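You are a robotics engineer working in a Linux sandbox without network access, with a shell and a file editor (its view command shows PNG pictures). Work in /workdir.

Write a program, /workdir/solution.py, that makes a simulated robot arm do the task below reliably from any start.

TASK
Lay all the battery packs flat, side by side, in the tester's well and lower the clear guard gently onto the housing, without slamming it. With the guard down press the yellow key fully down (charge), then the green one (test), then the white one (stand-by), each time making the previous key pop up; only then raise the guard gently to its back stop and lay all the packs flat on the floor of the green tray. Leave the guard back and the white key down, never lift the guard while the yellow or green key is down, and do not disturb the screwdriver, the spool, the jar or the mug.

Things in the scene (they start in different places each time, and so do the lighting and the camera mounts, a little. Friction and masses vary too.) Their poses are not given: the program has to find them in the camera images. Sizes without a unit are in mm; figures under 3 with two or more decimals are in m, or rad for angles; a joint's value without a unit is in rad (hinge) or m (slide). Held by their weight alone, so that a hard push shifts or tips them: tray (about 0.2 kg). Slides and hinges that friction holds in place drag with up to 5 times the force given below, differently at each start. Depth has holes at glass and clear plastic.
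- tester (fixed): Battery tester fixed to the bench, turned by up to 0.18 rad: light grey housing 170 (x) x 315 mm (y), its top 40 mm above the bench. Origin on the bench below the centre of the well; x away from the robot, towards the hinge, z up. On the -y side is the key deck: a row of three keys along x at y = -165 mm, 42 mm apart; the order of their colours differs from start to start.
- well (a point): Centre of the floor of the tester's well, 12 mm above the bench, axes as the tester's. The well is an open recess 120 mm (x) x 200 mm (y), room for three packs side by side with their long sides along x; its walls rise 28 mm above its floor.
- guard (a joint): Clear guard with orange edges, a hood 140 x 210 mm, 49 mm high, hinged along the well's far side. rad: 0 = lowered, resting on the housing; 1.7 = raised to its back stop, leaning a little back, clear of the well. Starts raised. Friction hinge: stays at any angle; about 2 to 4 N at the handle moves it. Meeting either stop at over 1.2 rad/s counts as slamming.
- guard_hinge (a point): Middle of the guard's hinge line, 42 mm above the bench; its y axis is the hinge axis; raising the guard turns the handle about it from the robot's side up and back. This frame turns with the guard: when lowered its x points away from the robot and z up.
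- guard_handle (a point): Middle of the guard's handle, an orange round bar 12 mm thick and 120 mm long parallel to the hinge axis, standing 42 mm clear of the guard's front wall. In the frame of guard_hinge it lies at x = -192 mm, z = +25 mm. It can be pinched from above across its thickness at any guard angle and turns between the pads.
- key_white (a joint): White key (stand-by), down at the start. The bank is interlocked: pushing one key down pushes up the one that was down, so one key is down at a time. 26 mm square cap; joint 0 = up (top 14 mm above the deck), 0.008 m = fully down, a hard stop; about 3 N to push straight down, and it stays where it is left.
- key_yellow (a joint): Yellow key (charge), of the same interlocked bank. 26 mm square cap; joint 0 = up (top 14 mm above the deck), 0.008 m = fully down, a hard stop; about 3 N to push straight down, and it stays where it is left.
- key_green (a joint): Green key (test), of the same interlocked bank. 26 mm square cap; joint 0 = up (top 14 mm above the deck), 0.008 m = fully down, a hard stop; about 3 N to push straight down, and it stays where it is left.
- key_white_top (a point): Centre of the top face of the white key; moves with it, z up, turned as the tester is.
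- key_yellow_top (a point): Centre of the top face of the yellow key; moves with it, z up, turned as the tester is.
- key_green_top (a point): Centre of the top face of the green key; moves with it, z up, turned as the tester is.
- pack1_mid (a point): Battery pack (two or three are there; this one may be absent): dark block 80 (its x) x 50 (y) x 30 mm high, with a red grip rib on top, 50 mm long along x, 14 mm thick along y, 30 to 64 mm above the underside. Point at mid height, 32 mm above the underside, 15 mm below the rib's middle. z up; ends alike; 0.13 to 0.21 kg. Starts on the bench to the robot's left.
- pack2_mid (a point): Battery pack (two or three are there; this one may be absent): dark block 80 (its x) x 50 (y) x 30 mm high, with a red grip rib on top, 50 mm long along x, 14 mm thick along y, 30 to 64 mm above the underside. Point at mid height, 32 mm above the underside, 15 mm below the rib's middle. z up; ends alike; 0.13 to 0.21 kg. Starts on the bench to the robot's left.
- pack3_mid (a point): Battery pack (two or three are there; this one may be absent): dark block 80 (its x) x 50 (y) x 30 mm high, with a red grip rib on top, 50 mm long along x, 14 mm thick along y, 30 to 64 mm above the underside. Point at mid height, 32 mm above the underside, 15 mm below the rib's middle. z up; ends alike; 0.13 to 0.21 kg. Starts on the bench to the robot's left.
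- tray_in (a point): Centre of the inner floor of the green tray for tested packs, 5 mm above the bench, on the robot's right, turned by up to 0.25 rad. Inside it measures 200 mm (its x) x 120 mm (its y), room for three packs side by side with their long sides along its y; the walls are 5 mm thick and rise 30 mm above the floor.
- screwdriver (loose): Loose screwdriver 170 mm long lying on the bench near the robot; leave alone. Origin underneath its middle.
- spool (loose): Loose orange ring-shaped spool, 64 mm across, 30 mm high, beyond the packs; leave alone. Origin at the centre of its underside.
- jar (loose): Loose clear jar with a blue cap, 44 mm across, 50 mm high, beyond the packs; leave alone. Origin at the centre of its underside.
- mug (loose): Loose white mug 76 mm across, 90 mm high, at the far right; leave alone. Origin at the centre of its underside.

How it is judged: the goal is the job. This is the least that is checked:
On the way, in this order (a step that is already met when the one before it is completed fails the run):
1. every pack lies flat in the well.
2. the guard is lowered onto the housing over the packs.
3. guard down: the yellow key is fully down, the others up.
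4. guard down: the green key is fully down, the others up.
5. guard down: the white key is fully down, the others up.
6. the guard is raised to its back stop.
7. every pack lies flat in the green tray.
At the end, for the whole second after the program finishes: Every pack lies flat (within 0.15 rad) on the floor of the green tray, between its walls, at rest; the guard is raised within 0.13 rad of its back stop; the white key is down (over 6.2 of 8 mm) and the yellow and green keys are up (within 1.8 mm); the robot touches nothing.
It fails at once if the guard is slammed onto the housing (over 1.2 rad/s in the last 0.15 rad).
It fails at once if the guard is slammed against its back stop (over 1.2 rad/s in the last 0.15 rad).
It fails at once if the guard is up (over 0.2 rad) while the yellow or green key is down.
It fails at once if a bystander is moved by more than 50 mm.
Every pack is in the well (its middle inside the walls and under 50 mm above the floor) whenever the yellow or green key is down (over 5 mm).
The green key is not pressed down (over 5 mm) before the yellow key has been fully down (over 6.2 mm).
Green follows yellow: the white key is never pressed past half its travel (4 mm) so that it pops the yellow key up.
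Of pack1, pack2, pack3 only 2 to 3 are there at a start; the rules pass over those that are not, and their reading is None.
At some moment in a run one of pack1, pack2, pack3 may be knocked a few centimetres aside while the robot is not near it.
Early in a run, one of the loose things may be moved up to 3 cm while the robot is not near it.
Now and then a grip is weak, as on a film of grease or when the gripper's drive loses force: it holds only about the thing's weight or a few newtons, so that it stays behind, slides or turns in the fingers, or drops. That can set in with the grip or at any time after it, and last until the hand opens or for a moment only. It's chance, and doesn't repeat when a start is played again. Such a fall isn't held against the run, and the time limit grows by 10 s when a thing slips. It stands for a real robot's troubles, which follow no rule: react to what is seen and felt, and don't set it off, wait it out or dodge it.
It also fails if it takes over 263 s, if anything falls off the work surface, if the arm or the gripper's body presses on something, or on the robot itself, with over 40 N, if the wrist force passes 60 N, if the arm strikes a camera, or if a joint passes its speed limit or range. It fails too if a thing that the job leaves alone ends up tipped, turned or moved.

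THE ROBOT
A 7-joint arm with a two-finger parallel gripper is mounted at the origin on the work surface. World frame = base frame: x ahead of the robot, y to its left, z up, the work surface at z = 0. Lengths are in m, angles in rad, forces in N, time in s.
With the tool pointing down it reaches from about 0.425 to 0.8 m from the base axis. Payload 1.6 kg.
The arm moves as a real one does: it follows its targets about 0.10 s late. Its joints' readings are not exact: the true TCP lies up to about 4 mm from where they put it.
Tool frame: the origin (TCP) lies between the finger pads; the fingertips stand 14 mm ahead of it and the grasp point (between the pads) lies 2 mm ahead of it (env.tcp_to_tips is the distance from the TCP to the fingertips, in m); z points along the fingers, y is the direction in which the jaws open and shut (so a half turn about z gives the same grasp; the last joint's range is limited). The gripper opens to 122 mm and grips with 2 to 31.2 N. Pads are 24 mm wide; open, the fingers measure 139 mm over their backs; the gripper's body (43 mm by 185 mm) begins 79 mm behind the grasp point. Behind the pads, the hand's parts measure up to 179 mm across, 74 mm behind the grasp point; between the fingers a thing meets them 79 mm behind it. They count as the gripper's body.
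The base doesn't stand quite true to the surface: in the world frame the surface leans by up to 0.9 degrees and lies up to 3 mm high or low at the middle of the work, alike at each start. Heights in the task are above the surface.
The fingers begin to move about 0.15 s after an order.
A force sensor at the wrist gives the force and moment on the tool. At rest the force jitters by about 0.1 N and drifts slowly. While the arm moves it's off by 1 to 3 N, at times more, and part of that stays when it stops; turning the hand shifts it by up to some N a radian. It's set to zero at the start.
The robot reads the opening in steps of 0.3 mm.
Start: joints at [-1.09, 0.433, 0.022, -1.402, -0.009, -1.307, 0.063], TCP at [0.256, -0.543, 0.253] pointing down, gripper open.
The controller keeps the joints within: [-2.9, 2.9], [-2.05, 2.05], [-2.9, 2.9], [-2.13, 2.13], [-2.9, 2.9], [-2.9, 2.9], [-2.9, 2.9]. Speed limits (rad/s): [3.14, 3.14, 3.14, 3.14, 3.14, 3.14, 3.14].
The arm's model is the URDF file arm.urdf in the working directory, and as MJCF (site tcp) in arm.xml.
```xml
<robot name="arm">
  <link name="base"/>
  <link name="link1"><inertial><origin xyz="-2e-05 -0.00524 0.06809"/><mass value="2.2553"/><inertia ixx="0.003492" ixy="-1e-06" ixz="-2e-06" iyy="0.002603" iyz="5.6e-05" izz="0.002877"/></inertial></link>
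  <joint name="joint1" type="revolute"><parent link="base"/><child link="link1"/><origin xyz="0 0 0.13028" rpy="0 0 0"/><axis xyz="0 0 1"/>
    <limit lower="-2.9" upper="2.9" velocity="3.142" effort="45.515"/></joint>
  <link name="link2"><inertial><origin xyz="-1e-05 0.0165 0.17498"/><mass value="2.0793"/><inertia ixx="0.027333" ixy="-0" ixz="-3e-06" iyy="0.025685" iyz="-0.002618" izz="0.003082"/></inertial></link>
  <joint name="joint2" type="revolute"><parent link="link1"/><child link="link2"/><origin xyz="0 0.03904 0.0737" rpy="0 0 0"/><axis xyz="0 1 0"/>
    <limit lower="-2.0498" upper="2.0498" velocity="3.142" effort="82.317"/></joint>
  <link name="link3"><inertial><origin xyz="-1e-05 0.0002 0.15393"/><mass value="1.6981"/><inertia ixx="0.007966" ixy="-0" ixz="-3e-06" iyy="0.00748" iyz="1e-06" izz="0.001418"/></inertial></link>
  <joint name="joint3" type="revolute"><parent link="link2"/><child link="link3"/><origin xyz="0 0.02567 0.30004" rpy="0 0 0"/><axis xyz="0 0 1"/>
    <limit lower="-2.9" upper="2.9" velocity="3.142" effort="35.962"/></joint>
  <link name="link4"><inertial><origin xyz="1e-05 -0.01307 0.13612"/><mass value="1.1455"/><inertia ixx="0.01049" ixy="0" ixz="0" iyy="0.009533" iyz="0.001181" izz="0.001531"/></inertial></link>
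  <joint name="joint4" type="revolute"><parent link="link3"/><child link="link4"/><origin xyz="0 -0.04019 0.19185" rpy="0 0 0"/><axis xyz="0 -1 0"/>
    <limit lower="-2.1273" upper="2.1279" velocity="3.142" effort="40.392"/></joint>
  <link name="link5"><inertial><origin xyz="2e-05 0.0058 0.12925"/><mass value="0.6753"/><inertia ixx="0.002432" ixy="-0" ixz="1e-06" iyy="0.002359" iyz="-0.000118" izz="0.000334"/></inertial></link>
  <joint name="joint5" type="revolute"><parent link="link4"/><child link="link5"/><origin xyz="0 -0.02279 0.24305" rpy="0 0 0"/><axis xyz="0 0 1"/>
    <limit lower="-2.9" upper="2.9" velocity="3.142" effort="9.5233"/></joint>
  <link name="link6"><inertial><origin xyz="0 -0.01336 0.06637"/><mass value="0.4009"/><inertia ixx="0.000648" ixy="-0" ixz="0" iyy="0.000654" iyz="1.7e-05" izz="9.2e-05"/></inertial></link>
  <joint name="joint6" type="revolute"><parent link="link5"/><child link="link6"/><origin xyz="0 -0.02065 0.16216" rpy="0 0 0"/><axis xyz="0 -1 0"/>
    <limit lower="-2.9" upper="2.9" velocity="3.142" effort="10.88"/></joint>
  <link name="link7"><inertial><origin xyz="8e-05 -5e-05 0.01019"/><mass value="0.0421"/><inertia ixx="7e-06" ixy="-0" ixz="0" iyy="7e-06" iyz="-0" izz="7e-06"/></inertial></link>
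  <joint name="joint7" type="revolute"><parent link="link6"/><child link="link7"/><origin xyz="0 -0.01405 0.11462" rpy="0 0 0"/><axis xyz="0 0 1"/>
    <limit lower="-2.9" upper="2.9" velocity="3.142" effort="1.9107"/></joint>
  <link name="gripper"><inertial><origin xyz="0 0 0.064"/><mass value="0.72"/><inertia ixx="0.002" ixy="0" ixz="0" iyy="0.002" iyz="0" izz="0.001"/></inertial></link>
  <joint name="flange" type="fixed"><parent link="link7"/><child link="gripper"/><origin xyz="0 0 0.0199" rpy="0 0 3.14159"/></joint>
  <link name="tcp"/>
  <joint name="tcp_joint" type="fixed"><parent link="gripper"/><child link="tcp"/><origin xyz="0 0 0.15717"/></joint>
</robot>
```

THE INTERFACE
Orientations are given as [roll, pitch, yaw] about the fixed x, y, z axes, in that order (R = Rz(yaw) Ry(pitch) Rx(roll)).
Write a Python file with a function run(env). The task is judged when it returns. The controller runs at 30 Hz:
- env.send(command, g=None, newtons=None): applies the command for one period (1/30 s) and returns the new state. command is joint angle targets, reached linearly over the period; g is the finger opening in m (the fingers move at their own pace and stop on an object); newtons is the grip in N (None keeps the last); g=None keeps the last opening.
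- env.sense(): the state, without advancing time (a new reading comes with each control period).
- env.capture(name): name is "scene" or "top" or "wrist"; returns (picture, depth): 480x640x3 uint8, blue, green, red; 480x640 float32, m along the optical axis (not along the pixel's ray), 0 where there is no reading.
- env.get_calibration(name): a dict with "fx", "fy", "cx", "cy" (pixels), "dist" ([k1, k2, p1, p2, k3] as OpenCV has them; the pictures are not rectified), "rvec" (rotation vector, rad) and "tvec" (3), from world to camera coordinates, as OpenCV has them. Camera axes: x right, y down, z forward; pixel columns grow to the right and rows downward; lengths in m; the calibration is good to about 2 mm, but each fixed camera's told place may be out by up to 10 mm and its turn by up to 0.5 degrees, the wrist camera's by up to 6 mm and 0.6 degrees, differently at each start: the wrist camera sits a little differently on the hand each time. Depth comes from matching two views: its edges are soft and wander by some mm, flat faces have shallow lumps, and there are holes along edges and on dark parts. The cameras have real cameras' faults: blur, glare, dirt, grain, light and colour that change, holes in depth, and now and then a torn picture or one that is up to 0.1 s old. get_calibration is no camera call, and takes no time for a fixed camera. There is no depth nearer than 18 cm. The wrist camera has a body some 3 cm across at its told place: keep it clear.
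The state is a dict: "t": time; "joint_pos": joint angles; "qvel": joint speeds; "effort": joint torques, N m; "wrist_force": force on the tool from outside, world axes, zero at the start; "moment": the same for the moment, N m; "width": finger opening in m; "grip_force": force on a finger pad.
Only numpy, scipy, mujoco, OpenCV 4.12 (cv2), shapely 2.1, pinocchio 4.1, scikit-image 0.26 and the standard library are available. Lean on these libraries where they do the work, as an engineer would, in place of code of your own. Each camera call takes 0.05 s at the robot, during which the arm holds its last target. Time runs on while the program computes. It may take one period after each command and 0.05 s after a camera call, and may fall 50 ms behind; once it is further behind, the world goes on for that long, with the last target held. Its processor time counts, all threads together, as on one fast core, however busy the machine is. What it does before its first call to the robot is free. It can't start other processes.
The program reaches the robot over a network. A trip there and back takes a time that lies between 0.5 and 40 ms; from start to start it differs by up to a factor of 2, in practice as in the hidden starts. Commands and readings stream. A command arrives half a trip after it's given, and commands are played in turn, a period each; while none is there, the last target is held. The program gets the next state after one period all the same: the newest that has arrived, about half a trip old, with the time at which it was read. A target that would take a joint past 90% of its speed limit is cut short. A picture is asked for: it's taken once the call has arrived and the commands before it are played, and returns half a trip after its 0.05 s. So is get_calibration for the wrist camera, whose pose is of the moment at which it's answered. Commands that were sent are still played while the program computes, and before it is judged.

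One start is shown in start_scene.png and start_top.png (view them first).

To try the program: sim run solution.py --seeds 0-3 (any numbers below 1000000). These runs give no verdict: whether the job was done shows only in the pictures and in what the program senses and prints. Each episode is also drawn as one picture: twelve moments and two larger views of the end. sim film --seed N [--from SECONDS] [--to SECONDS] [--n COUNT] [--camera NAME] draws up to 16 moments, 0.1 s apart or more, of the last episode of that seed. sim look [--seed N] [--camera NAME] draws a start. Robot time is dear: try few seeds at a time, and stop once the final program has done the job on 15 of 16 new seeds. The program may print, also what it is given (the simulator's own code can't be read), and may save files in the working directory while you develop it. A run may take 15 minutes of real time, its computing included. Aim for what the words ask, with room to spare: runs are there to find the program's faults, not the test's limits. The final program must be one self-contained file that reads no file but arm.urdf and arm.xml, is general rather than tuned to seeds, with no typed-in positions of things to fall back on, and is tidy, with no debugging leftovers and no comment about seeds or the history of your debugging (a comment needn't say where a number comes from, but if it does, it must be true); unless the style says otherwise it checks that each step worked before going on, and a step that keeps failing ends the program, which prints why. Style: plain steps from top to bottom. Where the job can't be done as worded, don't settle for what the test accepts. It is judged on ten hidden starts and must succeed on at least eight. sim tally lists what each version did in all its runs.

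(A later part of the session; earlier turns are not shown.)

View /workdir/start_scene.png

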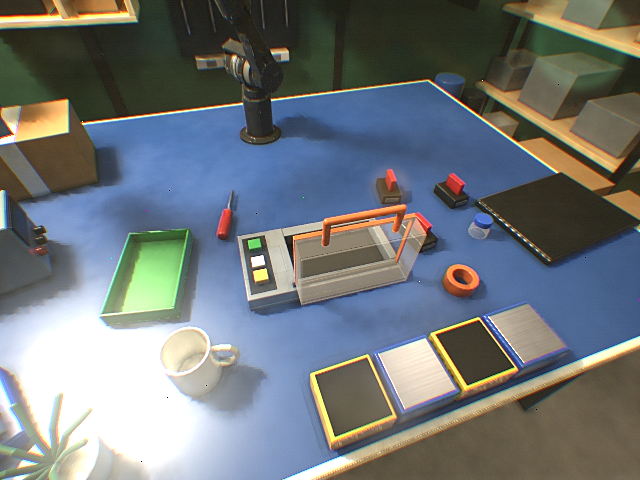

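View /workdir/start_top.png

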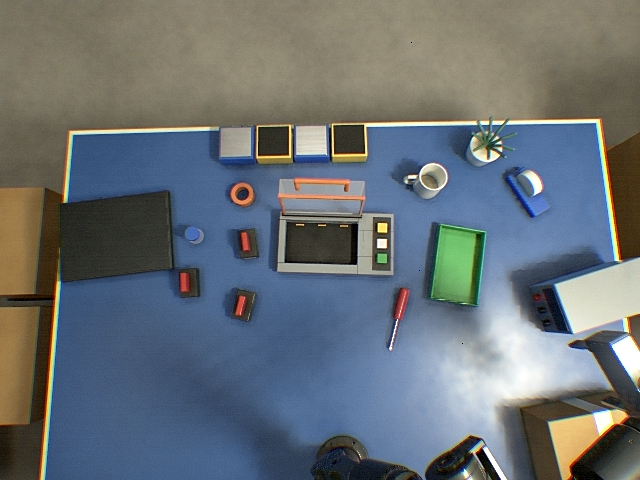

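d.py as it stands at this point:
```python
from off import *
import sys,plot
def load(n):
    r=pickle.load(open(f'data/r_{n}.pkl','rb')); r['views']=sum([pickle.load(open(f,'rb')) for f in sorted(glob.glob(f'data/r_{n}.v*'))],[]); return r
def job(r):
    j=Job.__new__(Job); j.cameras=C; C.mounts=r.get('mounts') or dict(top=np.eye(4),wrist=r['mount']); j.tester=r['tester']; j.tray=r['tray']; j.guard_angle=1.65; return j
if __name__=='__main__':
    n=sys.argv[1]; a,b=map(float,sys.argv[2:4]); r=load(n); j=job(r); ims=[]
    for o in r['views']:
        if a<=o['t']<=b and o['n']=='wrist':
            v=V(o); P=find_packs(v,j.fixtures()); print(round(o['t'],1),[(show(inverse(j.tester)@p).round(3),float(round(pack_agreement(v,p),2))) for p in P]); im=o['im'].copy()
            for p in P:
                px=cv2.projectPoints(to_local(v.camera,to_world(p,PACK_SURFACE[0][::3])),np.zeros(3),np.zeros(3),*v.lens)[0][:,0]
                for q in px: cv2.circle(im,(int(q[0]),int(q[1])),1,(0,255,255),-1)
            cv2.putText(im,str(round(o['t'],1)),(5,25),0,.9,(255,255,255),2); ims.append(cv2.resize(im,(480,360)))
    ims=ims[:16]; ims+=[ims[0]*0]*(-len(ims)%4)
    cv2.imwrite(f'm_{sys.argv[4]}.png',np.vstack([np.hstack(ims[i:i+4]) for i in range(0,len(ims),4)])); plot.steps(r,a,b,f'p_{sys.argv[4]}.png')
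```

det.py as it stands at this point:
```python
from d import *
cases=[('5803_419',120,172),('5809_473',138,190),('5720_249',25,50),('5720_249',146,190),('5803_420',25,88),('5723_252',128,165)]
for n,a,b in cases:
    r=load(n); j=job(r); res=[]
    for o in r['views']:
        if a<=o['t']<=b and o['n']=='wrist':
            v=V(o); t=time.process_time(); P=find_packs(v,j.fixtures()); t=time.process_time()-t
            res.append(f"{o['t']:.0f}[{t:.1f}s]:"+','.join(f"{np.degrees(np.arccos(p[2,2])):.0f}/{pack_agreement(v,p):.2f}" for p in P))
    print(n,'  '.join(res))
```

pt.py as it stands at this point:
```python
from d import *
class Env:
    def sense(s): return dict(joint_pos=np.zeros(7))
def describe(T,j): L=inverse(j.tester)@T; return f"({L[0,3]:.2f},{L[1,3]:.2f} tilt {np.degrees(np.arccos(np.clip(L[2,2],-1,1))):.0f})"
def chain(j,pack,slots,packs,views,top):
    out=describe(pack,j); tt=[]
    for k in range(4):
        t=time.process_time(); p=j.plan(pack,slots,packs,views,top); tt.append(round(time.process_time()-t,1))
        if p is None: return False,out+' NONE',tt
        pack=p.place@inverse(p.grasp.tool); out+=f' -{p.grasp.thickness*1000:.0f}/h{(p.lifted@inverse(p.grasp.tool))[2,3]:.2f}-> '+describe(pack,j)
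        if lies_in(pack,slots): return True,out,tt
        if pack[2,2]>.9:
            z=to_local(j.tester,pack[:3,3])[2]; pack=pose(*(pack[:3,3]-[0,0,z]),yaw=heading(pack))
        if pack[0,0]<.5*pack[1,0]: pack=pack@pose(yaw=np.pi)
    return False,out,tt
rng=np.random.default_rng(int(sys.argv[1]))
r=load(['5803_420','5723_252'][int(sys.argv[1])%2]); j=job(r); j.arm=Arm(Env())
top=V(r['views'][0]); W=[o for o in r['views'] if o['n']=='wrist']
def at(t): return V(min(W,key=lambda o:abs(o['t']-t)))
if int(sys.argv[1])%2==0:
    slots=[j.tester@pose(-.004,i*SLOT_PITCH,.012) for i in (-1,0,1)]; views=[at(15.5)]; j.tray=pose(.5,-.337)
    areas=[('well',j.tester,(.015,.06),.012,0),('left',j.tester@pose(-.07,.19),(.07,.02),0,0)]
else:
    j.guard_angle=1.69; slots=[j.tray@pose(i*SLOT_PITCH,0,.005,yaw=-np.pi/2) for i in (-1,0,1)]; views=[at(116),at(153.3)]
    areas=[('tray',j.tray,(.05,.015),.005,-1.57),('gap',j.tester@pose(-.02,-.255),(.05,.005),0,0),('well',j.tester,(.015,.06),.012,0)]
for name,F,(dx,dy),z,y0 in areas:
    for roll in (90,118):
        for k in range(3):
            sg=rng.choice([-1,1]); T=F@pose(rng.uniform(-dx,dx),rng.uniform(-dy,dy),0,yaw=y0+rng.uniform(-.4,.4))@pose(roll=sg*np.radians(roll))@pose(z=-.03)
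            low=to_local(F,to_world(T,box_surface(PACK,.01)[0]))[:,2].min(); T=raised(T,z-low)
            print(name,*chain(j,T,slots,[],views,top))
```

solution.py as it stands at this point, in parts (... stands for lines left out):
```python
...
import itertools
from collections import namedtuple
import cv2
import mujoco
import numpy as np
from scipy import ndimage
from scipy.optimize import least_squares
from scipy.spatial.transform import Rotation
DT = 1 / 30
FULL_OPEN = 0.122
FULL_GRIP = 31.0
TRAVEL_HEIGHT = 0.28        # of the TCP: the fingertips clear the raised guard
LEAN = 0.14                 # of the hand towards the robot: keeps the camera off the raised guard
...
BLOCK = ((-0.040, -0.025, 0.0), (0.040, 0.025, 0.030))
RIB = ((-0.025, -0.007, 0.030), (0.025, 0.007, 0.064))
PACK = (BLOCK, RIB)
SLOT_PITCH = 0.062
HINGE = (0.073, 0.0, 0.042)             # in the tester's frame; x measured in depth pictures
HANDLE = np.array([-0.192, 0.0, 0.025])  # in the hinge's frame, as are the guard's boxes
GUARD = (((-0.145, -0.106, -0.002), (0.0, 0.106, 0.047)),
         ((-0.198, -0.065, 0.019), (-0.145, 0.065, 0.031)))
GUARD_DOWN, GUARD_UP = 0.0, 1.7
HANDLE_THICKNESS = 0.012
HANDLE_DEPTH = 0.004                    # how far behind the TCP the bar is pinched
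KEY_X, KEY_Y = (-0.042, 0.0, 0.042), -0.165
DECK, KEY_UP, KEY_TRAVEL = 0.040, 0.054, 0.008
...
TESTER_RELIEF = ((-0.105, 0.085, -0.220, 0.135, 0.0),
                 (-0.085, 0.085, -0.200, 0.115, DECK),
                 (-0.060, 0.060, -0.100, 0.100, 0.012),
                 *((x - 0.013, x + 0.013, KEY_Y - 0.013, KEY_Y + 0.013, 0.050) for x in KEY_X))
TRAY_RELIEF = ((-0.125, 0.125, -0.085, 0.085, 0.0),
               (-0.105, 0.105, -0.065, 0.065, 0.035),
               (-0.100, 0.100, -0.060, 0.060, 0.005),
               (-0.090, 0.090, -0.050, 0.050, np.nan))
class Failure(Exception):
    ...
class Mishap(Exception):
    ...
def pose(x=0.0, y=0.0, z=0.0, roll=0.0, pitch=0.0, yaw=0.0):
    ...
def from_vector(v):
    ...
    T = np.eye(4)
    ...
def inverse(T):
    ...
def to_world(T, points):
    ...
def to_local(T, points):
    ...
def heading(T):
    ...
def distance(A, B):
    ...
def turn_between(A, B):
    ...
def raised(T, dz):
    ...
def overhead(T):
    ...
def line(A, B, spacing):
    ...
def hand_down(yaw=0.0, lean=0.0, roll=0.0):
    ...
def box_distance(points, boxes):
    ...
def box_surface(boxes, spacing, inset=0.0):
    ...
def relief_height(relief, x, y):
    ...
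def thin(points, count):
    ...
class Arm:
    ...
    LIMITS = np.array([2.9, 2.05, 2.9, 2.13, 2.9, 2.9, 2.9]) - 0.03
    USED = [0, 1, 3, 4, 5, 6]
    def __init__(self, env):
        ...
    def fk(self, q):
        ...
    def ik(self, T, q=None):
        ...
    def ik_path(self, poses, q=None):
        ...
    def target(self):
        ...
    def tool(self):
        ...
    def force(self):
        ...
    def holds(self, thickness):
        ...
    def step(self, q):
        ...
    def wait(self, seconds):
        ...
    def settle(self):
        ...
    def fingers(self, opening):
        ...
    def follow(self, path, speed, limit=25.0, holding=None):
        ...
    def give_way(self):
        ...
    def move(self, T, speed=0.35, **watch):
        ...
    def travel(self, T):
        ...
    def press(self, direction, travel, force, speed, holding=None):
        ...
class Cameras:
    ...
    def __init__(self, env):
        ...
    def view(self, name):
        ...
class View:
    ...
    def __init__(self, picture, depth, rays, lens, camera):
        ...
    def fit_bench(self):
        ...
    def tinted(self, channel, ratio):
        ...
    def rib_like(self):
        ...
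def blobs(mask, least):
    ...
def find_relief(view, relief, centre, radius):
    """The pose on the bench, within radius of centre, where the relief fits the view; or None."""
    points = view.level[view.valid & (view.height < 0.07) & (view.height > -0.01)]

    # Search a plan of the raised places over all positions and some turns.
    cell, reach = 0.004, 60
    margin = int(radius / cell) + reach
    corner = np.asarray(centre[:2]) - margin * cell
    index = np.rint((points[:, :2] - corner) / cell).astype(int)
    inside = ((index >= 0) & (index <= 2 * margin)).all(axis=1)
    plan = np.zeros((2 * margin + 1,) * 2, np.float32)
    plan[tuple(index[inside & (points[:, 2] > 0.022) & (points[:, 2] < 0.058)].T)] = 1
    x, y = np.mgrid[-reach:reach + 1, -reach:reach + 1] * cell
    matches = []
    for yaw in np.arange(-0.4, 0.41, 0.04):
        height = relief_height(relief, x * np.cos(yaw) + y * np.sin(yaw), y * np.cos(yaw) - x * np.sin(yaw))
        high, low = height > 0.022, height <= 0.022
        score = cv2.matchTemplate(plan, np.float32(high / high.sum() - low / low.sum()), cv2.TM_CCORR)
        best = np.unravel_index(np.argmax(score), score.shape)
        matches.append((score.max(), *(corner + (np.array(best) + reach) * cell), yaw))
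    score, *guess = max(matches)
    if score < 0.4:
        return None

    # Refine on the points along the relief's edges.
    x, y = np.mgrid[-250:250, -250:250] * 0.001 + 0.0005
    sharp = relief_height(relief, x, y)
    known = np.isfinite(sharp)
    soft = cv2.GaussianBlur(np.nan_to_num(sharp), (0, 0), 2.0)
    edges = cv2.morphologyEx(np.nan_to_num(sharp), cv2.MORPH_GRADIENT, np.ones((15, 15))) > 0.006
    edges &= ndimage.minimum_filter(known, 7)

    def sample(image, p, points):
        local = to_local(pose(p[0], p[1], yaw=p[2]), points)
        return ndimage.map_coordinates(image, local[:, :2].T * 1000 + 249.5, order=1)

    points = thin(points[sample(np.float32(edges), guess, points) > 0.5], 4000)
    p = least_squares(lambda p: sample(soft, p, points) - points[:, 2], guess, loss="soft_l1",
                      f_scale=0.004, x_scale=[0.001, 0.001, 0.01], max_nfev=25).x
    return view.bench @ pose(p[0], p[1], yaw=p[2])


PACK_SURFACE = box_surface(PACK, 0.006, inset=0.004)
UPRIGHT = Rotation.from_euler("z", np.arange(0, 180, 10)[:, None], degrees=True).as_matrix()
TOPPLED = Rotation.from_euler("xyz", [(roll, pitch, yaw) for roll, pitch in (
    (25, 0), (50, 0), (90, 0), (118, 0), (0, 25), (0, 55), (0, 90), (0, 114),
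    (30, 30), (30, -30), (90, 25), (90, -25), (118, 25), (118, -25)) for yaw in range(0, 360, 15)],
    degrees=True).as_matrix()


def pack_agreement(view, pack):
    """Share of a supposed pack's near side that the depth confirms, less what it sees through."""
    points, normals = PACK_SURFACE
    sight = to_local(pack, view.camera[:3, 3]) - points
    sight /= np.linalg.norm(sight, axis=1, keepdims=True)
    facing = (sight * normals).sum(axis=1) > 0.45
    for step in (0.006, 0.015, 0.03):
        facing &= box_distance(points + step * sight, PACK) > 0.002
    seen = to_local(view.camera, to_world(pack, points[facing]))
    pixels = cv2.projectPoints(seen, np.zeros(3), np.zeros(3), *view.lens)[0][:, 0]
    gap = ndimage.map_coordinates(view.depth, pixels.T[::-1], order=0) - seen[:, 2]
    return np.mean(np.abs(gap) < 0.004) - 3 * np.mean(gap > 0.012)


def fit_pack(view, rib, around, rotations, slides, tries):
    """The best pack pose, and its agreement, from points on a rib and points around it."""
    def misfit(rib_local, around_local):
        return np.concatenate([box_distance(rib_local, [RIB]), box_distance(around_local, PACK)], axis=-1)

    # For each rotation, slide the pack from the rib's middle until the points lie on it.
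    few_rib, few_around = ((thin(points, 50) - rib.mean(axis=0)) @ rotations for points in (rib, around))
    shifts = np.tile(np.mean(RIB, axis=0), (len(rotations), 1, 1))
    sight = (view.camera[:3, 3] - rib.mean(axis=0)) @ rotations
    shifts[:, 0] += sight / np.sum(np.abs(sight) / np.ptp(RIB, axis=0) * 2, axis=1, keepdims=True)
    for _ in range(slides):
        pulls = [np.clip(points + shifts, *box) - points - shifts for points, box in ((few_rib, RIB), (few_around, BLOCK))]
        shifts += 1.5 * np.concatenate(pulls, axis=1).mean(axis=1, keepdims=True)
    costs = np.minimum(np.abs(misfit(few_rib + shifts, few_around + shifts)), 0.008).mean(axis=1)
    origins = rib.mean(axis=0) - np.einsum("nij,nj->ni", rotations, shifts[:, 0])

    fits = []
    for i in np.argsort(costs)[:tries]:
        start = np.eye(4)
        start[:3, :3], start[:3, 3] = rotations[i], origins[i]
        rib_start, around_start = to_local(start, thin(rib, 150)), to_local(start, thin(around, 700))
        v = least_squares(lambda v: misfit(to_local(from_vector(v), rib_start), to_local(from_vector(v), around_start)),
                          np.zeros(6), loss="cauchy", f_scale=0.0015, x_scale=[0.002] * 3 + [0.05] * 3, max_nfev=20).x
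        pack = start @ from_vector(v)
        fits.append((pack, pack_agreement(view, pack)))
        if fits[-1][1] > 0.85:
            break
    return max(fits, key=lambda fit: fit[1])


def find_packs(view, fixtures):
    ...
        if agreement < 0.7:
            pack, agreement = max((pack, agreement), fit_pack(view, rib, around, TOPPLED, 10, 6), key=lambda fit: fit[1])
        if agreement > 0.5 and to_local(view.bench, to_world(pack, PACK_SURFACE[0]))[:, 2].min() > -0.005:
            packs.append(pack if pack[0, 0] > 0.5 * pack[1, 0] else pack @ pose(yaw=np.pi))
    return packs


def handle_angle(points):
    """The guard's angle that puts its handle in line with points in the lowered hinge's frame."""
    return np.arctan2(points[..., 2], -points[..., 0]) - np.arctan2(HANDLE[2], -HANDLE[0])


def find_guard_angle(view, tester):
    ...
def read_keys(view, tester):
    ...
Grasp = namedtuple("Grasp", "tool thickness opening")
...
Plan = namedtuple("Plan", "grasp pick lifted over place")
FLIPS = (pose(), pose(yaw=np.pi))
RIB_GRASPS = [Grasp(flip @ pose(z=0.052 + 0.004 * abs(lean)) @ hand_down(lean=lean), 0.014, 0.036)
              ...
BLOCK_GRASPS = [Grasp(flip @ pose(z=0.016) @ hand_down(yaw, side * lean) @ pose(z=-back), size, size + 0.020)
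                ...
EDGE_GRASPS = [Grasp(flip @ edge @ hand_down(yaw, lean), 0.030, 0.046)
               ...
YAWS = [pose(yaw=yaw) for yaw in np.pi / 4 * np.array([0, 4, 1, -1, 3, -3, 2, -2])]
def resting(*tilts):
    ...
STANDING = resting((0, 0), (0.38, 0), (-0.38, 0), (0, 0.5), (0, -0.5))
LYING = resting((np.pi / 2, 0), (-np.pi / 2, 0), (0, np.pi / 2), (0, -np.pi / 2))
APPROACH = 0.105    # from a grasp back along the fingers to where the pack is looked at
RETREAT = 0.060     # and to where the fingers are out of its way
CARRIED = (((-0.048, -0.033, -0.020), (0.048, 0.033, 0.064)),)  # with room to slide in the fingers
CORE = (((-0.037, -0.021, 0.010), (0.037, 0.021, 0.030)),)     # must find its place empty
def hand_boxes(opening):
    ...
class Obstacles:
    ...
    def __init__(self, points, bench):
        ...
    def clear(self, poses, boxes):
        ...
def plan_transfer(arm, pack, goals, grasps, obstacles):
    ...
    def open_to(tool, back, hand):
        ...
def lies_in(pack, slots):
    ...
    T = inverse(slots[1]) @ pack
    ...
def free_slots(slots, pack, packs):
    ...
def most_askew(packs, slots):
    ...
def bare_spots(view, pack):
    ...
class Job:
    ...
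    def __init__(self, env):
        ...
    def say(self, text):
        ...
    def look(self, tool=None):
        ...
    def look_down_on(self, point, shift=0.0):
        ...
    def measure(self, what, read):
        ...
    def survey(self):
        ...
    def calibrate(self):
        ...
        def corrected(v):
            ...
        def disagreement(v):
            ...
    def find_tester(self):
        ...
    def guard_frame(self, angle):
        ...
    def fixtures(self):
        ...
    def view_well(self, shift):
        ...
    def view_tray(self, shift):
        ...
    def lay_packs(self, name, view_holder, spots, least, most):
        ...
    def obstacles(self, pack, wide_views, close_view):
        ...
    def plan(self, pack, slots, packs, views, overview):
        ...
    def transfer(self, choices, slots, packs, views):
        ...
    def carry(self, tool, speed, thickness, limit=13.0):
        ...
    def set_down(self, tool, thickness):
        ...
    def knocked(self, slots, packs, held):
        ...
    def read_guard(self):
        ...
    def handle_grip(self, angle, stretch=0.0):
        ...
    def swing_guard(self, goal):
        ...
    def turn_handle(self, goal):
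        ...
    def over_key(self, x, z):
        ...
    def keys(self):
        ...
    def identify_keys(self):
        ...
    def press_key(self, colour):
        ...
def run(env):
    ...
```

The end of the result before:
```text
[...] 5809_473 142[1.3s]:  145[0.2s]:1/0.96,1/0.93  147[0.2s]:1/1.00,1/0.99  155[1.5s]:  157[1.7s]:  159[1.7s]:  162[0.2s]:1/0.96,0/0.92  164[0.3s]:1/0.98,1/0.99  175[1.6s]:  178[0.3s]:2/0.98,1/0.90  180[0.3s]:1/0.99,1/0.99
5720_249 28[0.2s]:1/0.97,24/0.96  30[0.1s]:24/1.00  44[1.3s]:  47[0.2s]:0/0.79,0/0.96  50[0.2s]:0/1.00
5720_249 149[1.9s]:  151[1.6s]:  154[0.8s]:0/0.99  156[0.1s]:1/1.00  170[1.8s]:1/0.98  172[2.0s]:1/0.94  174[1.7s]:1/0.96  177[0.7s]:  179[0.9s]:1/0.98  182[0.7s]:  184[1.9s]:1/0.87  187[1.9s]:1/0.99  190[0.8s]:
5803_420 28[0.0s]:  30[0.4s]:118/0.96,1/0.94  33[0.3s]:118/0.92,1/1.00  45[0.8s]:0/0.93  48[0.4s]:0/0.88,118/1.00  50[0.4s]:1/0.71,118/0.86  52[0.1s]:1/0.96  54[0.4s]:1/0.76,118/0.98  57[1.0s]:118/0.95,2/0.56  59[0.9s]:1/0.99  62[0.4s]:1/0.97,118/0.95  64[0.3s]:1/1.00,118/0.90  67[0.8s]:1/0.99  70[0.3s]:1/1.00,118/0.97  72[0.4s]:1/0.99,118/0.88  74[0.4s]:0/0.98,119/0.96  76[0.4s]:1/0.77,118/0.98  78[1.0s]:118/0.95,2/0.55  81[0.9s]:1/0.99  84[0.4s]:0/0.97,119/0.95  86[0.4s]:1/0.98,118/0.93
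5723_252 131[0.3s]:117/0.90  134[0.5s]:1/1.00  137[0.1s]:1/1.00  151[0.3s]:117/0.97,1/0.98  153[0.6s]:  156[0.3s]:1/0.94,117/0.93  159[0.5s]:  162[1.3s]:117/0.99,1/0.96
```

```bash
cd /workdir; cat > dbg.py <<'E'
from d import *
import solution as S
r=load('5720_249'); j=job(r); o=[o for o in r['views'] if abs(o['t']-149)<.1 and o['n']=='wrist'][0]; v=V(o)
truth=j.tester@pose(-0.076,-0.413,0.055,-3.127,-1.154,-0.649)
print(pack_agreement(v,truth))
f=S.fit_pack
def spy(view,rib,around,*a):
    res=f(view,rib,around,*a); print(len(rib),len(around),show(inverse(j.tester)@res[0]),res[1]); 
    print('  at truth rib',np.percentile(box_distance(to_local(truth,rib),[RIB]),[10,50,90]),'around',np.percentile(box_distance(to_local(truth,around),PACK),[10,50,70,90]), to_local(truth,rib.mean(0)))
    return res
S.fit_pack=spy; find_packs(v,j.fixtures())
E
python dbg.py
```

```text
0.9481481481481481
53 1112 [-0.0604 -0.4332  0.0262  0.2487 -0.0703  2.1228] -0.5352112676056338
  at truth rib [-0.001  -0.0005 -0.0001] around [-0.001   0.      0.0004  0.0016] [ 0.0243 -0.0024  0.0515]
53 1112 [-0.08   -0.4284  0.0681  1.9611  0.0021  0.94  ] -0.9371069182389936
  at truth rib [-0.001  -0.0005 -0.0001] around [-0.001   0.      0.0004  0.0016] [ 0.0243 -0.0024  0.0515]
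46 1223 [-0.1323 -0.5865  0.0447  0.3962 -0.4123 -3.1263] -0.1742424242424242
  at truth rib [0.1363 0.1411 0.1472] around [0.112  0.1219 0.1288 0.1362] [0.0226 0.1485 0.0396]
46 1223 [-0.1172 -0.5913  0.076  -3.0774  1.5383 -1.2702] 0.12048192771084337
  at truth rib [0.1363 0.1411 0.1472] around [0.112  0.1219 0.1288 0.1362] [0.0226 0.1485 0.0396]
```

```bash
cd /workdir; python - <<'E'
s=open('solution.py').read()
def rep(a,b):
    global s
    assert s.count(a)==1,(a,s.count(a)); s=s.replace(a,b)
def between(a,b,new):
    global s
    i=s.index(a); j=s.index(b,i); s=s[:i]+new+s[j:]
between('def fit_pack(','def handle_angle','''def fit_pack(view, rib, around, rotations, tries):
    """The best pack pose, and its agreement, from points on a rib and the points around it."""
    def misfit(rib_local, around_local):
        return np.concatenate([box_distance(rib_local, [RIB]), box_distance(around_local, PACK)], axis=-1)

    # Starts: for each rotation, the visible faces of the rib or of the block put on what was seen of them.
    origins = []
    for box, points in ((RIB, rib), (BLOCK, around)):
        sight = (view.camera[:3, 3] - points.mean(axis=0)) @ rotations
        visible = np.mean(box, axis=0) + sight / np.sum(2 * np.abs(sight) / np.ptp(box, axis=0), axis=1, keepdims=True)
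        origins.append(points.mean(axis=0) - np.einsum("nij,nj->ni", rotations, visible))
    origins, rotations = np.vstack(origins), np.vstack([rotations, rotations])
    local = [(points - origins[:, None]) @ rotations for points in (thin(rib, 25), thin(around, 70))]
    costs = np.minimum(np.abs(misfit(*local)), 0.010).mean(axis=1)

    fits = []
    for i in np.argsort(costs)[:tries]:
        start = np.eye(4)
        start[:3, :3], start[:3, 3] = rotations[i], origins[i]
        both = to_local(start, thin(rib, 150)), to_local(start, thin(around, 600))
        v = least_squares(lambda v: misfit(*(to_local(from_vector(v), points) for points in both)), np.zeros(6),
                          loss="cauchy", f_scale=0.0015, x_scale=[0.002] * 3 + [0.05] * 3, max_nfev=20).x
        pack = start @ from_vector(v)
        fits.append((pack, pack_agreement(view, pack)))
        if fits[-1][1] > 0.85:
            break
    return max(fits, key=lambda fit: fit[1])


def find_packs(view, fixtures):
    """Poses of the packs in a wrist view, however they lie; fixtures are (pose, boxes) to pass over.
    A pack's ends are alike: its x is taken to point ahead or to the right."""
    free = view.valid & (view.height > 0.008) & (view.height < 0.14)
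    for frame, boxes in fixtures:
        free[free] = box_distance(to_local(frame, view.points[free]), boxes) > 0.004
    ribs = sorted(blobs(free & view.solid & view.rib_like(), 15), key=np.sum, reverse=True)
    packs = []
    for rotations, tries, reach, enough in ((UPRIGHT, 2, 0.06, 0.7), (TOPPLED, 5, 0.075, 0.5)):
        for blob in ribs:
            rib = view.points[blob]
            near = free & (np.linalg.norm(view.points - rib.mean(axis=0), axis=2) < reach)
            around = view.points[near & ~blob]
            if free[blob].mean() < 0.5 or len(around) < 50 or np.sum(view.height[near] > 0.042) < 30:
                continue
            pack, agreement = fit_pack(view, rib, around, rotations, tries)
            if agreement > enough and to_local(view.bench, to_world(pack, PACK_SURFACE[0]))[:, 2].min() > -0.005:
                packs.append(pack if pack[0, 0] > 0.5 * pack[1, 0] else pack @ pose(yaw=np.pi))
                free[free] = box_distance(to_local(pack, view.points[free]), PACK) > 0.005
    return packs


''')
rep("(25, 0), (50, 0), (90, 0), (118, 0),","(0, 0), (25, 0), (50, 0), (90, 0), (118, 0),")
open('solution.py','w').write(s)
s=open('pt.py').read()
s=s.replace("for roll in (90,118):","for roll,pitch in ((90,0),(118,0),(0,90),(0,114)):").replace("range(3):\n            sg","range(2):\n            sg").replace("pose(roll=sg*np.radians(roll))","pose(roll=sg*np.radians(roll),pitch=sg*np.radians(pitch))").replace("print(name,*chain","print(name,roll,pitch,*chain")
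s=s.replace("(.07,.02),0,0)","(.07,.02),0,0)").replace("views=[at(15.5)]","views=[at(15.5)]; views[0].solid&=np.linalg.norm(to_local(j.tester,views[0].points)[...,:2]-[-.02,.2],axis=2)>.07")
open('pt.py','w').write(s)
E
export OMP_NUM_THREADS=1; python det.py > od & python pt.py 0 > o0 2>&1 & python pt.py 1 > o1; wait; cat od o0 o1
```

```text
5803_419 123[1.5s]:  126[0.1s]:0/0.99  128[0.2s]:1/1.00  143[1.8s]:1/0.95  145[0.8s]:  148[2.0s]:114/0.90  151[0.0s]:  153[1.4s]:1/1.00,113/0.93  156[0.9s]:  158[1.8s]:2/0.97  161[0.8s]:  163[1.3s]:2/0.94,113/0.96  166[0.0s]:  168[1.4s]:2/1.00,113/0.93  171[0.9s]:
5809_473 142[1.3s]:113/0.94  145[0.3s]:1/0.94,1/0.99  147[0.3s]:1/1.00,1/1.00  155[1.1s]:113/0.95  157[1.5s]:  159[1.2s]:113/0.97  162[0.2s]:1/0.96,0/0.99  164[0.2s]:1/1.00,1/0.99  175[1.5s]:113/0.84  178[0.3s]:1/0.97,1/0.97  180[0.3s]:1/0.99,1/1.00
5720_249 28[0.2s]:1/0.97,24/0.97  30[0.2s]:24/1.00  44[1.3s]:  47[0.3s]:0/0.79,0/0.96  50[0.1s]:0/1.00
5720_249 149[1.3s]:113/0.98  151[1.4s]:113/0.98  154[0.9s]:0/0.98  156[0.1s]:1/1.00  170[1.7s]:1/0.98  172[1.4s]:1/0.95,113/0.96  174[1.5s]:1/0.94,113/1.00  177[0.7s]:  179[1.8s]:1/0.98  182[0.7s]:  184[1.5s]:1/0.89,113/0.93  187[1.7s]:1/0.98  190[1.3s]:
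5803_420 28[0.1s]:  30[0.5s]:1/0.93,118/0.97  33[0.4s]:1/1.00,118/0.92  45[0.9s]:0/0.94  48[0.5s]:0/0.88,118/1.00  50[0.6s]:1/0.71,118/0.86  52[0.1s]:1/0.96  54[0.7s]:1/0.76,118/0.98  57[1.2s]:118/0.95,2/0.57  59[1.0s]:0/0.99  62[0.5s]:1/0.97,118/0.94  64[0.4s]:1/1.00,118/0.90  67[0.8s]:1/0.99  70[0.5s]:1/1.00,118/0.97  72[0.4s]:1/0.99,118/0.88  74[0.4s]:0/0.98,119/0.96  76[0.6s]:1/0.77,118/0.98  78[1.1s]:118/0.95,2/0.57  81[0.9s]:1/0.99  84[0.4s]:0/0.97,119/0.95  86[0.4s]:1/0.99,118/0.92
5723_252 131[0.4s]:117/0.93  134[0.6s]:1/0.99  137[0.1s]:1/1.00  151[1.2s]:1/0.98,117/0.97  153[1.1s]:  156[0.5s]:1/0.94,116/0.88  159[0.4s]:  162[1.2s]:1/0.89,117/0.99
well 90 0 True (0.00,-0.03 tilt 90) -30/h0.08-> (-0.11,0.31 tilt 90) -80/h0.07-> (-0.11,0.31 tilt 0) -14/h0.07-> (-0.00,-0.06 tilt 0) [0.5, 0.3, 0.1]
well 90 0 True (0.01,0.08 tilt 90) -30/h0.08-> (-0.10,0.31 tilt 90) -80/h0.07-> (-0.11,0.31 tilt 0) -14/h0.07-> (-0.00,-0.06 tilt 0) [0.5, 0.3, 0.1]
well 118 0 True (-0.00,0.08 tilt 118) -30/h0.10-> (-0.10,0.31 tilt 90) -80/h0.07-> (-0.11,0.31 tilt 0) -14/h0.07-> (-0.00,-0.06 tilt 0) [0.5, 0.3, 0.1]
well 118 0 True (-0.00,0.07 tilt 118) -30/h0.10-> (-0.10,0.31 tilt 90) -80/h0.07-> (-0.11,0.31 tilt 0) -14/h0.07-> (-0.00,-0.06 tilt 0) [0.5, 0.3, 0.2]
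well 0 90 True (-0.04,0.04 tilt 90) -30/h0.10-> (-0.13,0.28 tilt 90) -50/h0.07-> (-0.13,0.28 tilt 0) -14/h0.07-> (-0.00,-0.06 tilt 0) [0.7, 0.5, 0.1]
well 0 90 True (-0.03,0.00 tilt 90) -50/h0.10-> (-0.11,0.29 tilt 29) -14/h0.08-> (-0.00,-0.06 tilt 0) [0.4, 0.1]
well 0 114 True (0.03,0.02 tilt 114) -30/h0.13-> (-0.08,0.29 tilt 90) -50/h0.06-> (-0.09,0.29 tilt 29) -14/h0.08-> (-0.00,-0.06 tilt 0) [0.6, 0.4, 0.2]
well 0 114 True (0.02,0.07 tilt 114) -50/h0.13-> (-0.21,0.30 tilt 29) -14/h0.07-> (-0.00,-0.06 tilt 0) [0.5, 0.1]
left 90 0 True (-0.05,0.17 tilt 90) -80/h0.07-> (-0.10,0.29 tilt 0) -14/h0.07-> (-0.00,-0.06 tilt 0) [0.3, 0.1]
left 90 0 True (-0.12,0.23 tilt 90) -80/h0.07-> (-0.12,0.29 tilt 0) -14/h0.07-> (-0.00,-0.06 tilt 0) [0.3, 0.1]
left 118 0 True (-0.06,0.18 tilt 118) -80/h0.07-> (-0.10,0.28 tilt 22) -14/h0.07-> (-0.00,-0.06 tilt 0) [0.3, 0.1]
left 118 0 True (-0.09,0.17 tilt 118) -80/h0.07-> (-0.10,0.28 tilt 22) -14/h0.07-> (-0.00,-0.06 tilt 0) [0.4, 0.1]
left 0 90 True (-0.12,0.18 tilt 90) -50/h0.08-> (-0.12,0.29 tilt 0) -14/h0.07-> (-0.00,-0.06 tilt 0) [0.5, 0.1]
left 0 90 True (-0.14,0.20 tilt 90) -50/h0.08-> (-0.13,0.28 tilt 0) -14/h0.07-> (-0.00,-0.06 tilt 0) [0.4, 0.1]
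left 0 114 True (-0.00,0.19 tilt 114) -50/h0.07-> (-0.17,0.35 tilt 29) -14/h0.07-> (-0.00,-0.06 tilt 0) [0.4, 0.1]
left 0 114 True (-0.16,0.19 tilt 114) -50/h0.07-> (-0.13,0.29 tilt 29) -14/h0.08-> (-0.00,-0.06 tilt 0) [0.4, 0.2]
tray 90 0 True (-0.04,-0.42 tilt 90) -30/h0.08-> (-0.13,-0.24 tilt 90) -80/h0.06-> (-0.12,-0.26 tilt 0) -14/h0.07-> (0.01,-0.39 tilt 0) [0.6, 0.3, 0.1]
tray 90 0 True (-0.05,-0.39 tilt 90) -30/h0.08-> (-0.13,-0.24 tilt 90) -80/h0.06-> (-0.12,-0.26 tilt 0) -14/h0.07-> (0.01,-0.39 tilt 0) [0.5, 0.4, 0.1]
tray 118 0 True (-0.08,-0.42 tilt 118) -30/h0.10-> (-0.23,-0.42 tilt 90) -80/h0.06-> (-0.24,-0.42 tilt 0) -14/h0.07-> (0.01,-0.39 tilt 0) [0.6, 0.4, 0.1]
tray 118 0 True (-0.08,-0.41 tilt 118) -30/h0.10-> (-0.13,-0.24 tilt 90) -80/h0.06-> (-0.12,-0.26 tilt 0) -14/h0.07-> (0.01,-0.39 tilt 0) [0.6, 0.4, 0.1]
tray 0 90 True (-0.06,-0.44 tilt 90) -14/h0.10-> (-0.06,-0.40 tilt 0) [0.2]
tray 0 90 True (-0.08,-0.43 tilt 90) -50/h0.10-> (-0.24,-0.44 tilt 29) -14/h0.08-> (0.01,-0.39 tilt 0) [0.7, 0.1]
tray 0 114 True (-0.05,-0.41 tilt 114) -30/h0.13-> (-0.10,-0.26 tilt 90) -50/h0.10-> (-0.23,-0.39 tilt 29) -14/h0.08-> (0.01,-0.39 tilt 0) [0.6, 0.7, 0.3]
tray 0 114 True (-0.04,-0.42 tilt 114) -50/h0.10-> (-0.13,-0.27 tilt 29) -14/h0.07-> (0.01,-0.39 tilt 0) [0.4, 0.1]
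gap 90 0 True (0.04,-0.23 tilt 90) -80/h0.08-> (-0.12,-0.26 tilt 0) -14/h0.07-> (0.01,-0.39 tilt 0) [0.4, 0.1]
gap 90 0 True (-0.00,-0.28 tilt 90) -80/h0.07-> (-0.12,-0.26 tilt 0) -14/h0.07-> (0.01,-0.39 tilt 0) [0.4, 0.1]
gap 118 0 True (-0.06,-0.23 tilt 118) -80/h0.07-> (-0.12,-0.25 tilt 22) -14/h0.07-> (0.01,-0.39 tilt 0) [0.4, 0.1]
gap 118 0 True (-0.07,-0.23 tilt 118) -80/h0.08-> (-0.12,-0.25 tilt 22) -14/h0.07-> (0.01,-0.39 tilt 0) [0.4, 0.1]
gap 0 90 True (-0.01,-0.25 tilt 90) -50/h0.07-> (-0.12,-0.25 tilt 29) -14/h0.08-> (0.01,-0.39 tilt 0) [0.5, 0.1]
gap 0 90 True (-0.05,-0.24 tilt 90) -50/h0.07-> (-0.12,-0.26 tilt 0) -14/h0.07-> (0.01,-0.39 tilt 0) [0.5, 0.1]
gap 0 114 True (-0.03,-0.25 tilt 114) -50/h0.08-> (-0.13,-0.27 tilt 29) -14/h0.07-> (0.01,-0.39 tilt 0) [0.4, 0.1]
gap 0 114 True (-0.02,-0.25 tilt 114) -30/h0.08-> (-0.14,-0.26 tilt 90) -14/h0.10-> (0.01,-0.39 tilt 0) [0.6, 0.2]
well 90 0 True (0.01,0.01 tilt 90) -30/h0.13-> (0.04,0.19 tilt 90) -80/h0.07-> (0.05,0.21 tilt 22) -14/h0.10-> (-0.12,-0.40 tilt 0) [0.6, 0.4, 0.3]
well 90 0 True (-0.01,-0.03 tilt 90) -30/h0.13-> (0.04,0.23 tilt 90) -80/h0.07-> (0.04,0.23 tilt 22) -14/h0.08-> (-0.12,-0.40 tilt 0) [0.6, 0.4, 0.2]
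well 118 0 True (0.00,-0.05 tilt 118) -30/h0.17-> (0.04,0.19 tilt 90) -80/h0.07-> (0.05,0.21 tilt 22) -14/h0.10-> (-0.12,-0.40 tilt 0) [0.5, 0.4, 0.2]
well 118 0 True (-0.01,0.06 tilt 118) -30/h0.10-> (-0.01,0.23 tilt 90) -80/h0.06-> (-0.01,0.24 tilt 22) -14/h0.08-> (-0.12,-0.40 tilt 0) [0.6, 0.3, 0.2]
well 0 90 True (-0.03,0.05 tilt 90) -30/h0.10-> (-0.04,0.21 tilt 90) -50/h0.07-> (-0.02,0.21 tilt 0) -14/h0.08-> (-0.12,-0.40 tilt 0) [0.6, 0.6, 0.2]
well 0 90 True (0.03,-0.05 tilt 90) -50/h0.10-> (0.04,0.22 tilt 29) -14/h0.10-> (-0.12,-0.40 tilt 0) [0.5, 0.3]
well 0 114 True (0.04,0.05 tilt 114) -30/h0.21-> (0.06,0.21 tilt 90) -50/h0.07-> (-0.22,0.32 tilt 29) -14/h0.08-> (0.01,-0.39 tilt 0) [0.6, 0.9, 0.9]
well 0 114 True (-0.03,0.04 tilt 114) -50/h0.10-> (-0.04,0.21 tilt 90) -50/h0.07-> (-0.02,0.21 tilt 0) -14/h0.08-> (-0.12,-0.40 tilt 0) [0.6, 0.6, 0.2]
```

```bash
cd /workdir; python - <<'E'
s=open('solution.py').read()
def rep(a,b):
    global s
    assert s.count(a)==1,(a,s.count(a)); s=s.replace(a,b)
rep('''def fit_pack(view, rib, around, rotations, tries):
    """The best pack pose, and its agreement, from points on a rib and the points around it."""
''','''def fit_pack(view, on_rib, near, rotations, tries):
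    """The best pack pose, and its agreement, from the pixels on a rib and those near it."""
    rib, around = view.points[on_rib], view.points[near & ~on_rib]
    block = view.points[near & view.solid & ~on_rib]

''')
rep("((RIB, rib), (BLOCK, around))","((RIB, rib), (BLOCK, block))")
rep("thin(around, 70))","thin(block, 70))")
rep('''            rib = view.points[blob]
            near = free & (np.linalg.norm(view.points - rib.mean(axis=0), axis=2) < reach)
            around = view.points[near & ~blob]
            if free[blob].mean() < 0.5 or len(around) < 50 or np.sum(view.height[near] > 0.042) < 30:
                continue
            pack, agreement = fit_pack(view, rib, around, rotations, tries)
''','''            near = free & (np.linalg.norm(view.points - view.points[blob].mean(axis=0), axis=2) < reach)
            if free[blob].mean() < 0.5 or np.sum(near & view.solid & ~blob) < 50 or np.sum(view.height[near] > 0.042) < 30:
                continue
            pack, agreement = fit_pack(view, blob, near, rotations, tries)
''')
rep("(TOPPLED, 5, 0.075, 0.5)","(TOPPLED, 6, 0.075, 0.5)")
open('solution.py','w').write(s)
E
export OMP_NUM_THREADS=1; python det.py
```

```text
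5803_419 123[1.8s]:  126[0.1s]:0/0.99  128[0.2s]:1/1.00  143[1.8s]:1/0.95  145[0.9s]:  148[2.5s]:114/0.90  151[0.1s]:  153[2.0s]:1/1.00  156[1.0s]:  158[2.0s]:2/0.97  161[0.9s]:  163[2.5s]:113/0.94  166[0.0s]:  168[1.9s]:2/1.00  171[1.0s]:
5809_473 142[1.4s]:113/0.94  145[0.4s]:1/0.84,1/0.99  147[0.3s]:1/1.00,1/1.00  155[1.4s]:113/0.95  157[1.5s]:  159[1.3s]:113/0.97  162[0.2s]:1/0.96,0/0.99  164[0.3s]:1/1.00,1/0.99  175[1.6s]:113/0.84  178[0.3s]:1/0.78,1/0.97  180[0.3s]:1/0.99,1/1.00
5720_249 28[0.2s]:1/0.97,24/0.97  30[0.1s]:24/1.00  44[1.2s]:  47[0.2s]:0/0.79,0/0.96  50[0.2s]:0/1.00
5720_249 149[1.1s]:113/0.98  151[1.6s]:  154[0.9s]:0/0.98  156[0.1s]:1/1.00  170[1.5s]:1/0.98  172[1.7s]:1/0.95,113/0.96  174[1.6s]:1/0.94  177[0.6s]:  179[1.4s]:1/0.98  182[0.7s]:  184[1.5s]:1/0.89,113/0.93  187[1.8s]:1/0.98  190[1.5s]:
5803_420 28[0.1s]:  30[0.7s]:1/0.93,118/0.97  33[0.4s]:1/1.00,118/0.92  45[1.0s]:0/0.94  48[0.5s]:0/0.88,118/1.00  50[0.6s]:1/0.71,118/0.86  52[0.1s]:1/0.96  54[0.6s]:1/0.76,118/0.98  57[1.2s]:118/0.95,2/0.57  59[1.1s]:0/0.99  62[0.6s]:1/0.97,118/0.94  64[0.6s]:1/1.00,118/0.90  67[0.9s]:1/0.99  70[0.5s]:1/1.00,118/0.97  72[0.5s]:1/0.99,118/0.88  74[0.4s]:0/0.98,119/0.97  76[0.7s]:1/0.77,118/0.98  78[1.2s]:118/0.95,2/0.56  81[0.9s]:1/0.99  84[0.6s]:0/0.97,119/0.95  86[0.6s]:1/0.99,118/0.93
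5723_252 131[0.7s]:117/0.93  134[0.5s]:1/0.99  137[0.1s]:0/1.00  151[1.5s]:1/0.98,117/0.97  153[1.3s]:  156[0.8s]:1/0.94,116/0.88  159[0.4s]:  162[1.6s]:1/0.89,117/0.99
```

```bash
cd /workdir; cat > dbg.py <<'E'
from d import *
import solution as S
def case(n,t,tr):
    r=load(n); j=job(r); o=min([o for o in r['views'] if o['n']=='wrist'],key=lambda o:abs(o['t']-t)); v=V(o)
    truth=j.tester@pose(*tr); print('CASE',n,t,pack_agreement(v,truth))
    def spy(view,on,near,rot,tries):
        res=f(view,on,near,rot,tries); rib=view.points[on]; blk=view.points[near&view.solid&~on]
        if len(rot)>50 and np.linalg.norm(rib.mean(0)-truth[:3,3])<.1:
            print(len(rib),len(blk),show(inverse(j.tester)@res[0]),res[1])
            print('  at truth',np.percentile(box_distance(to_local(truth,rib),[RIB]),[10,50,90]),np.percentile(box_distance(to_local(truth,blk),PACK),[10,50,70,90]),to_local(truth,blk.mean(0)))
            s=to_local(truth,view.camera[:3,3]); print('  pred',np.mean(BLOCK,0)+s/np.sum(2*abs(s)/np.ptp(BLOCK,axis=0)))
        return res
    S.fit_pack=spy; find_packs(v,j.fixtures())
f=S.fit_pack
case('5720_249',151.2,(-0.076,-0.413,0.055,-3.127,-1.154,-0.649))
case('5720_249',174.2,(-0.063,-0.413,0.054,-3.139,-1.159,-0.533))
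case('5809_473',157.3,(-0.109,-0.392,0.054,3.139,-1.156,-1.812))
E
python dbg.py
```

```text
CASE 5720_249 151.2 0.9680851063829787
61 440 [-0.0724 -0.4181  0.0676  1.9513 -0.0028  0.9458] -1.0
  at truth [-0.001  -0.0006 -0.0001] [-0.0011 -0.0005 -0.0003 -0.0001] [0.0393 0.0004 0.0123]
  pred [ 0.0226 -0.0005  0.0088]
CASE 5720_249 174.2 1.0
60 449 [-0.0571 -0.4163  0.0673  1.9501  0.0079  1.0189] -0.9696969696969697
  at truth [-0.0004  0.0002  0.0007] [-0.0004  0.0005  0.0007  0.0009] [0.0403 0.0008 0.0129]
  pred [0.0218 0.0004 0.0084]
CASE 5809_473 157.3 1.0
44 598 [-0.1085 -0.3981  0.0675  1.945   0.0137 -0.2407] -0.870967741935484
  at truth [-0.0003  0.0002  0.0009] [-0.0006  0.0004  0.0007  0.0011] [ 0.0336 -0.0028  0.0079]
  pred [ 0.0153 -0.0037  0.008 ]
```

```bash
cd /workdir; python - <<'E'
s=open('solution.py').read()
def rep(a,b):
    global s
    assert s.count(a)==1,(a,s.count(a)); s=s.replace(a,b)
def between(a,b,new):
    global s
    i=s.index(a); j=s.index(b,i); s=s[:i]+new+s[j:]
between("UPRIGHT = ","def pack_agreement",'''# Tilts (roll, pitch) from which a fit starts; a toppled pack often rests on its block and its rib.
UPRIGHT = ((0.0, 0.0),)
TOPPLED = UPRIGHT + ((0.45, 0.0), (0.9, 0.0), (1.57, 0.0), (2.06, 0.0), (0.0, 0.45), (0.0, 1.0),
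                     (0.0, 1.57), (0.0, 1.98), (0.5, 0.5), (0.5, -0.5))


''')
between("def fit_pack(","        both = ",'''def fit_pack(view, rib, around, tilts, tries):
    """The best pack pose, and its agreement, from points on a rib and the points around it."""
    def misfit(rib_local, around_local):
        return np.concatenate([box_distance(rib_local, [RIB]), box_distance(around_local, PACK)], axis=-1)

    # Starts: put the visible faces of the rib, or of the block, on what was seen of them, at the best yaw.
    starts = []
    for tilt, (box, points) in itertools.product(tilts, ((RIB, rib), (BLOCK, around))):
        rotations = Rotation.from_euler("xyz", [(*tilt, yaw) for yaw in np.arange(0, 6.28, 0.2)]).as_matrix()
        sight = (view.camera[:3, 3] - points.mean(axis=0)) @ rotations
        visible = np.mean(box, axis=0) + sight / np.sum(2 * np.abs(sight) / np.ptp(box, axis=0), axis=1, keepdims=True)
        origins = points.mean(axis=0) - np.einsum("nij,nj->ni", rotations, visible)
        local = [(few - origins[:, None]) @ rotations for few in (thin(rib, 25), thin(around, 70))]
        costs = np.minimum(np.abs(misfit(*local)), 0.010).mean(axis=1)
        start = np.eye(4)
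        start[:3, :3], start[:3, 3] = rotations[np.argmin(costs)], origins[np.argmin(costs)]
        starts.append((costs.min(), start))

    fits = []
    for _, start in sorted(starts, key=lambda entry: entry[0])[:tries]:
''')
rep('''            if free[blob].mean() < 0.5 or np.sum(near & view.solid & ~blob) < 50 or np.sum(view.height[near] > 0.042) < 30:
                continue
            pack, agreement = fit_pack(view, blob, near, rotations, tries)
''','''            if free[blob].mean() < 0.5 or np.sum(near & ~blob) < 50 or np.sum(view.height[near] > 0.042) < 30:
                continue
            pack, agreement = fit_pack(view, view.points[blob], view.points[near & ~blob], tilts, tries)
''')
rep("for rotations, tries, reach","for tilts, tries, reach")
rep("(TOPPLED, 6, 0.075, 0.5)","(TOPPLED, 8, 0.075, 0.5)")
open('solution.py','w').write(s)
E
export OMP_NUM_THREADS=1; python det.py
```

```text
5803_419 123[1.6s]:113/0.98  126[0.2s]:0/0.99  128[0.2s]:1/1.00  143[1.7s]:1/0.95,113/0.99  145[1.0s]:  148[2.0s]:2/0.93,114/0.94  151[0.0s]:  153[1.6s]:1/1.00,113/0.93  156[1.2s]:  158[1.7s]:2/0.97,113/0.99  161[1.0s]:  163[1.6s]:2/0.94,113/0.96  166[0.0s]:  168[1.6s]:2/1.00,113/0.93  171[1.1s]:
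5809_473 142[1.5s]:113/0.94  145[0.2s]:1/0.96,1/0.99  147[0.3s]:1/1.00,1/1.00  155[1.5s]:113/0.95  157[1.5s]:114/0.99  159[1.6s]:113/0.96  162[0.2s]:1/0.95,0/0.99  164[0.3s]:1/1.00,1/0.99  175[2.2s]:113/0.84  178[0.3s]:1/0.97,1/0.97  180[0.3s]:1/0.99,1/1.00
5720_249 28[0.2s]:1/0.97,24/0.97  30[0.1s]:24/1.00  44[1.7s]:  47[0.3s]:0/0.79,0/0.96  50[0.1s]:0/1.00
5720_249 149[1.6s]:113/0.98  151[1.5s]:113/0.98  154[1.1s]:0/0.98  156[0.1s]:1/1.00  170[1.6s]:1/0.98,113/0.94  172[1.5s]:1/0.95,113/0.96  174[1.5s]:1/0.94,113/1.00  177[0.8s]:  179[1.7s]:1/0.98,113/1.00  182[0.9s]:  184[1.6s]:1/0.89,113/0.93  187[1.7s]:1/0.98,113/1.00  190[1.8s]:
5803_420 28[0.0s]:  30[0.5s]:1/0.93,118/0.97  33[0.4s]:1/1.00,118/0.92  45[1.1s]:0/0.94  48[0.5s]:0/0.88,118/1.00  50[0.5s]:1/0.71,118/0.86  52[0.1s]:1/0.96  54[0.6s]:1/0.76,118/0.98  57[1.4s]:118/0.95,2/0.56  59[1.3s]:0/0.99  62[0.5s]:1/0.97,118/0.95  64[0.4s]:1/1.00,118/0.90  67[1.1s]:1/0.99  70[0.5s]:1/1.00,118/0.97  72[0.5s]:1/0.99,118/0.88  74[0.4s]:0/0.98,119/0.96  76[0.6s]:1/0.77,118/0.98  78[1.5s]:118/0.95,2/0.56  81[1.3s]:1/0.99  84[0.5s]:0/0.97,119/0.95  86[0.4s]:1/0.99,118/0.92
5723_252 131[0.4s]:117/0.93  134[0.7s]:1/0.99  137[0.1s]:1/1.00  151[1.6s]:1/0.98,117/0.97  153[1.8s]:  156[0.5s]:1/0.94,116/0.88  159[0.7s]:  162[1.6s]:1/0.88,117/0.99
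```

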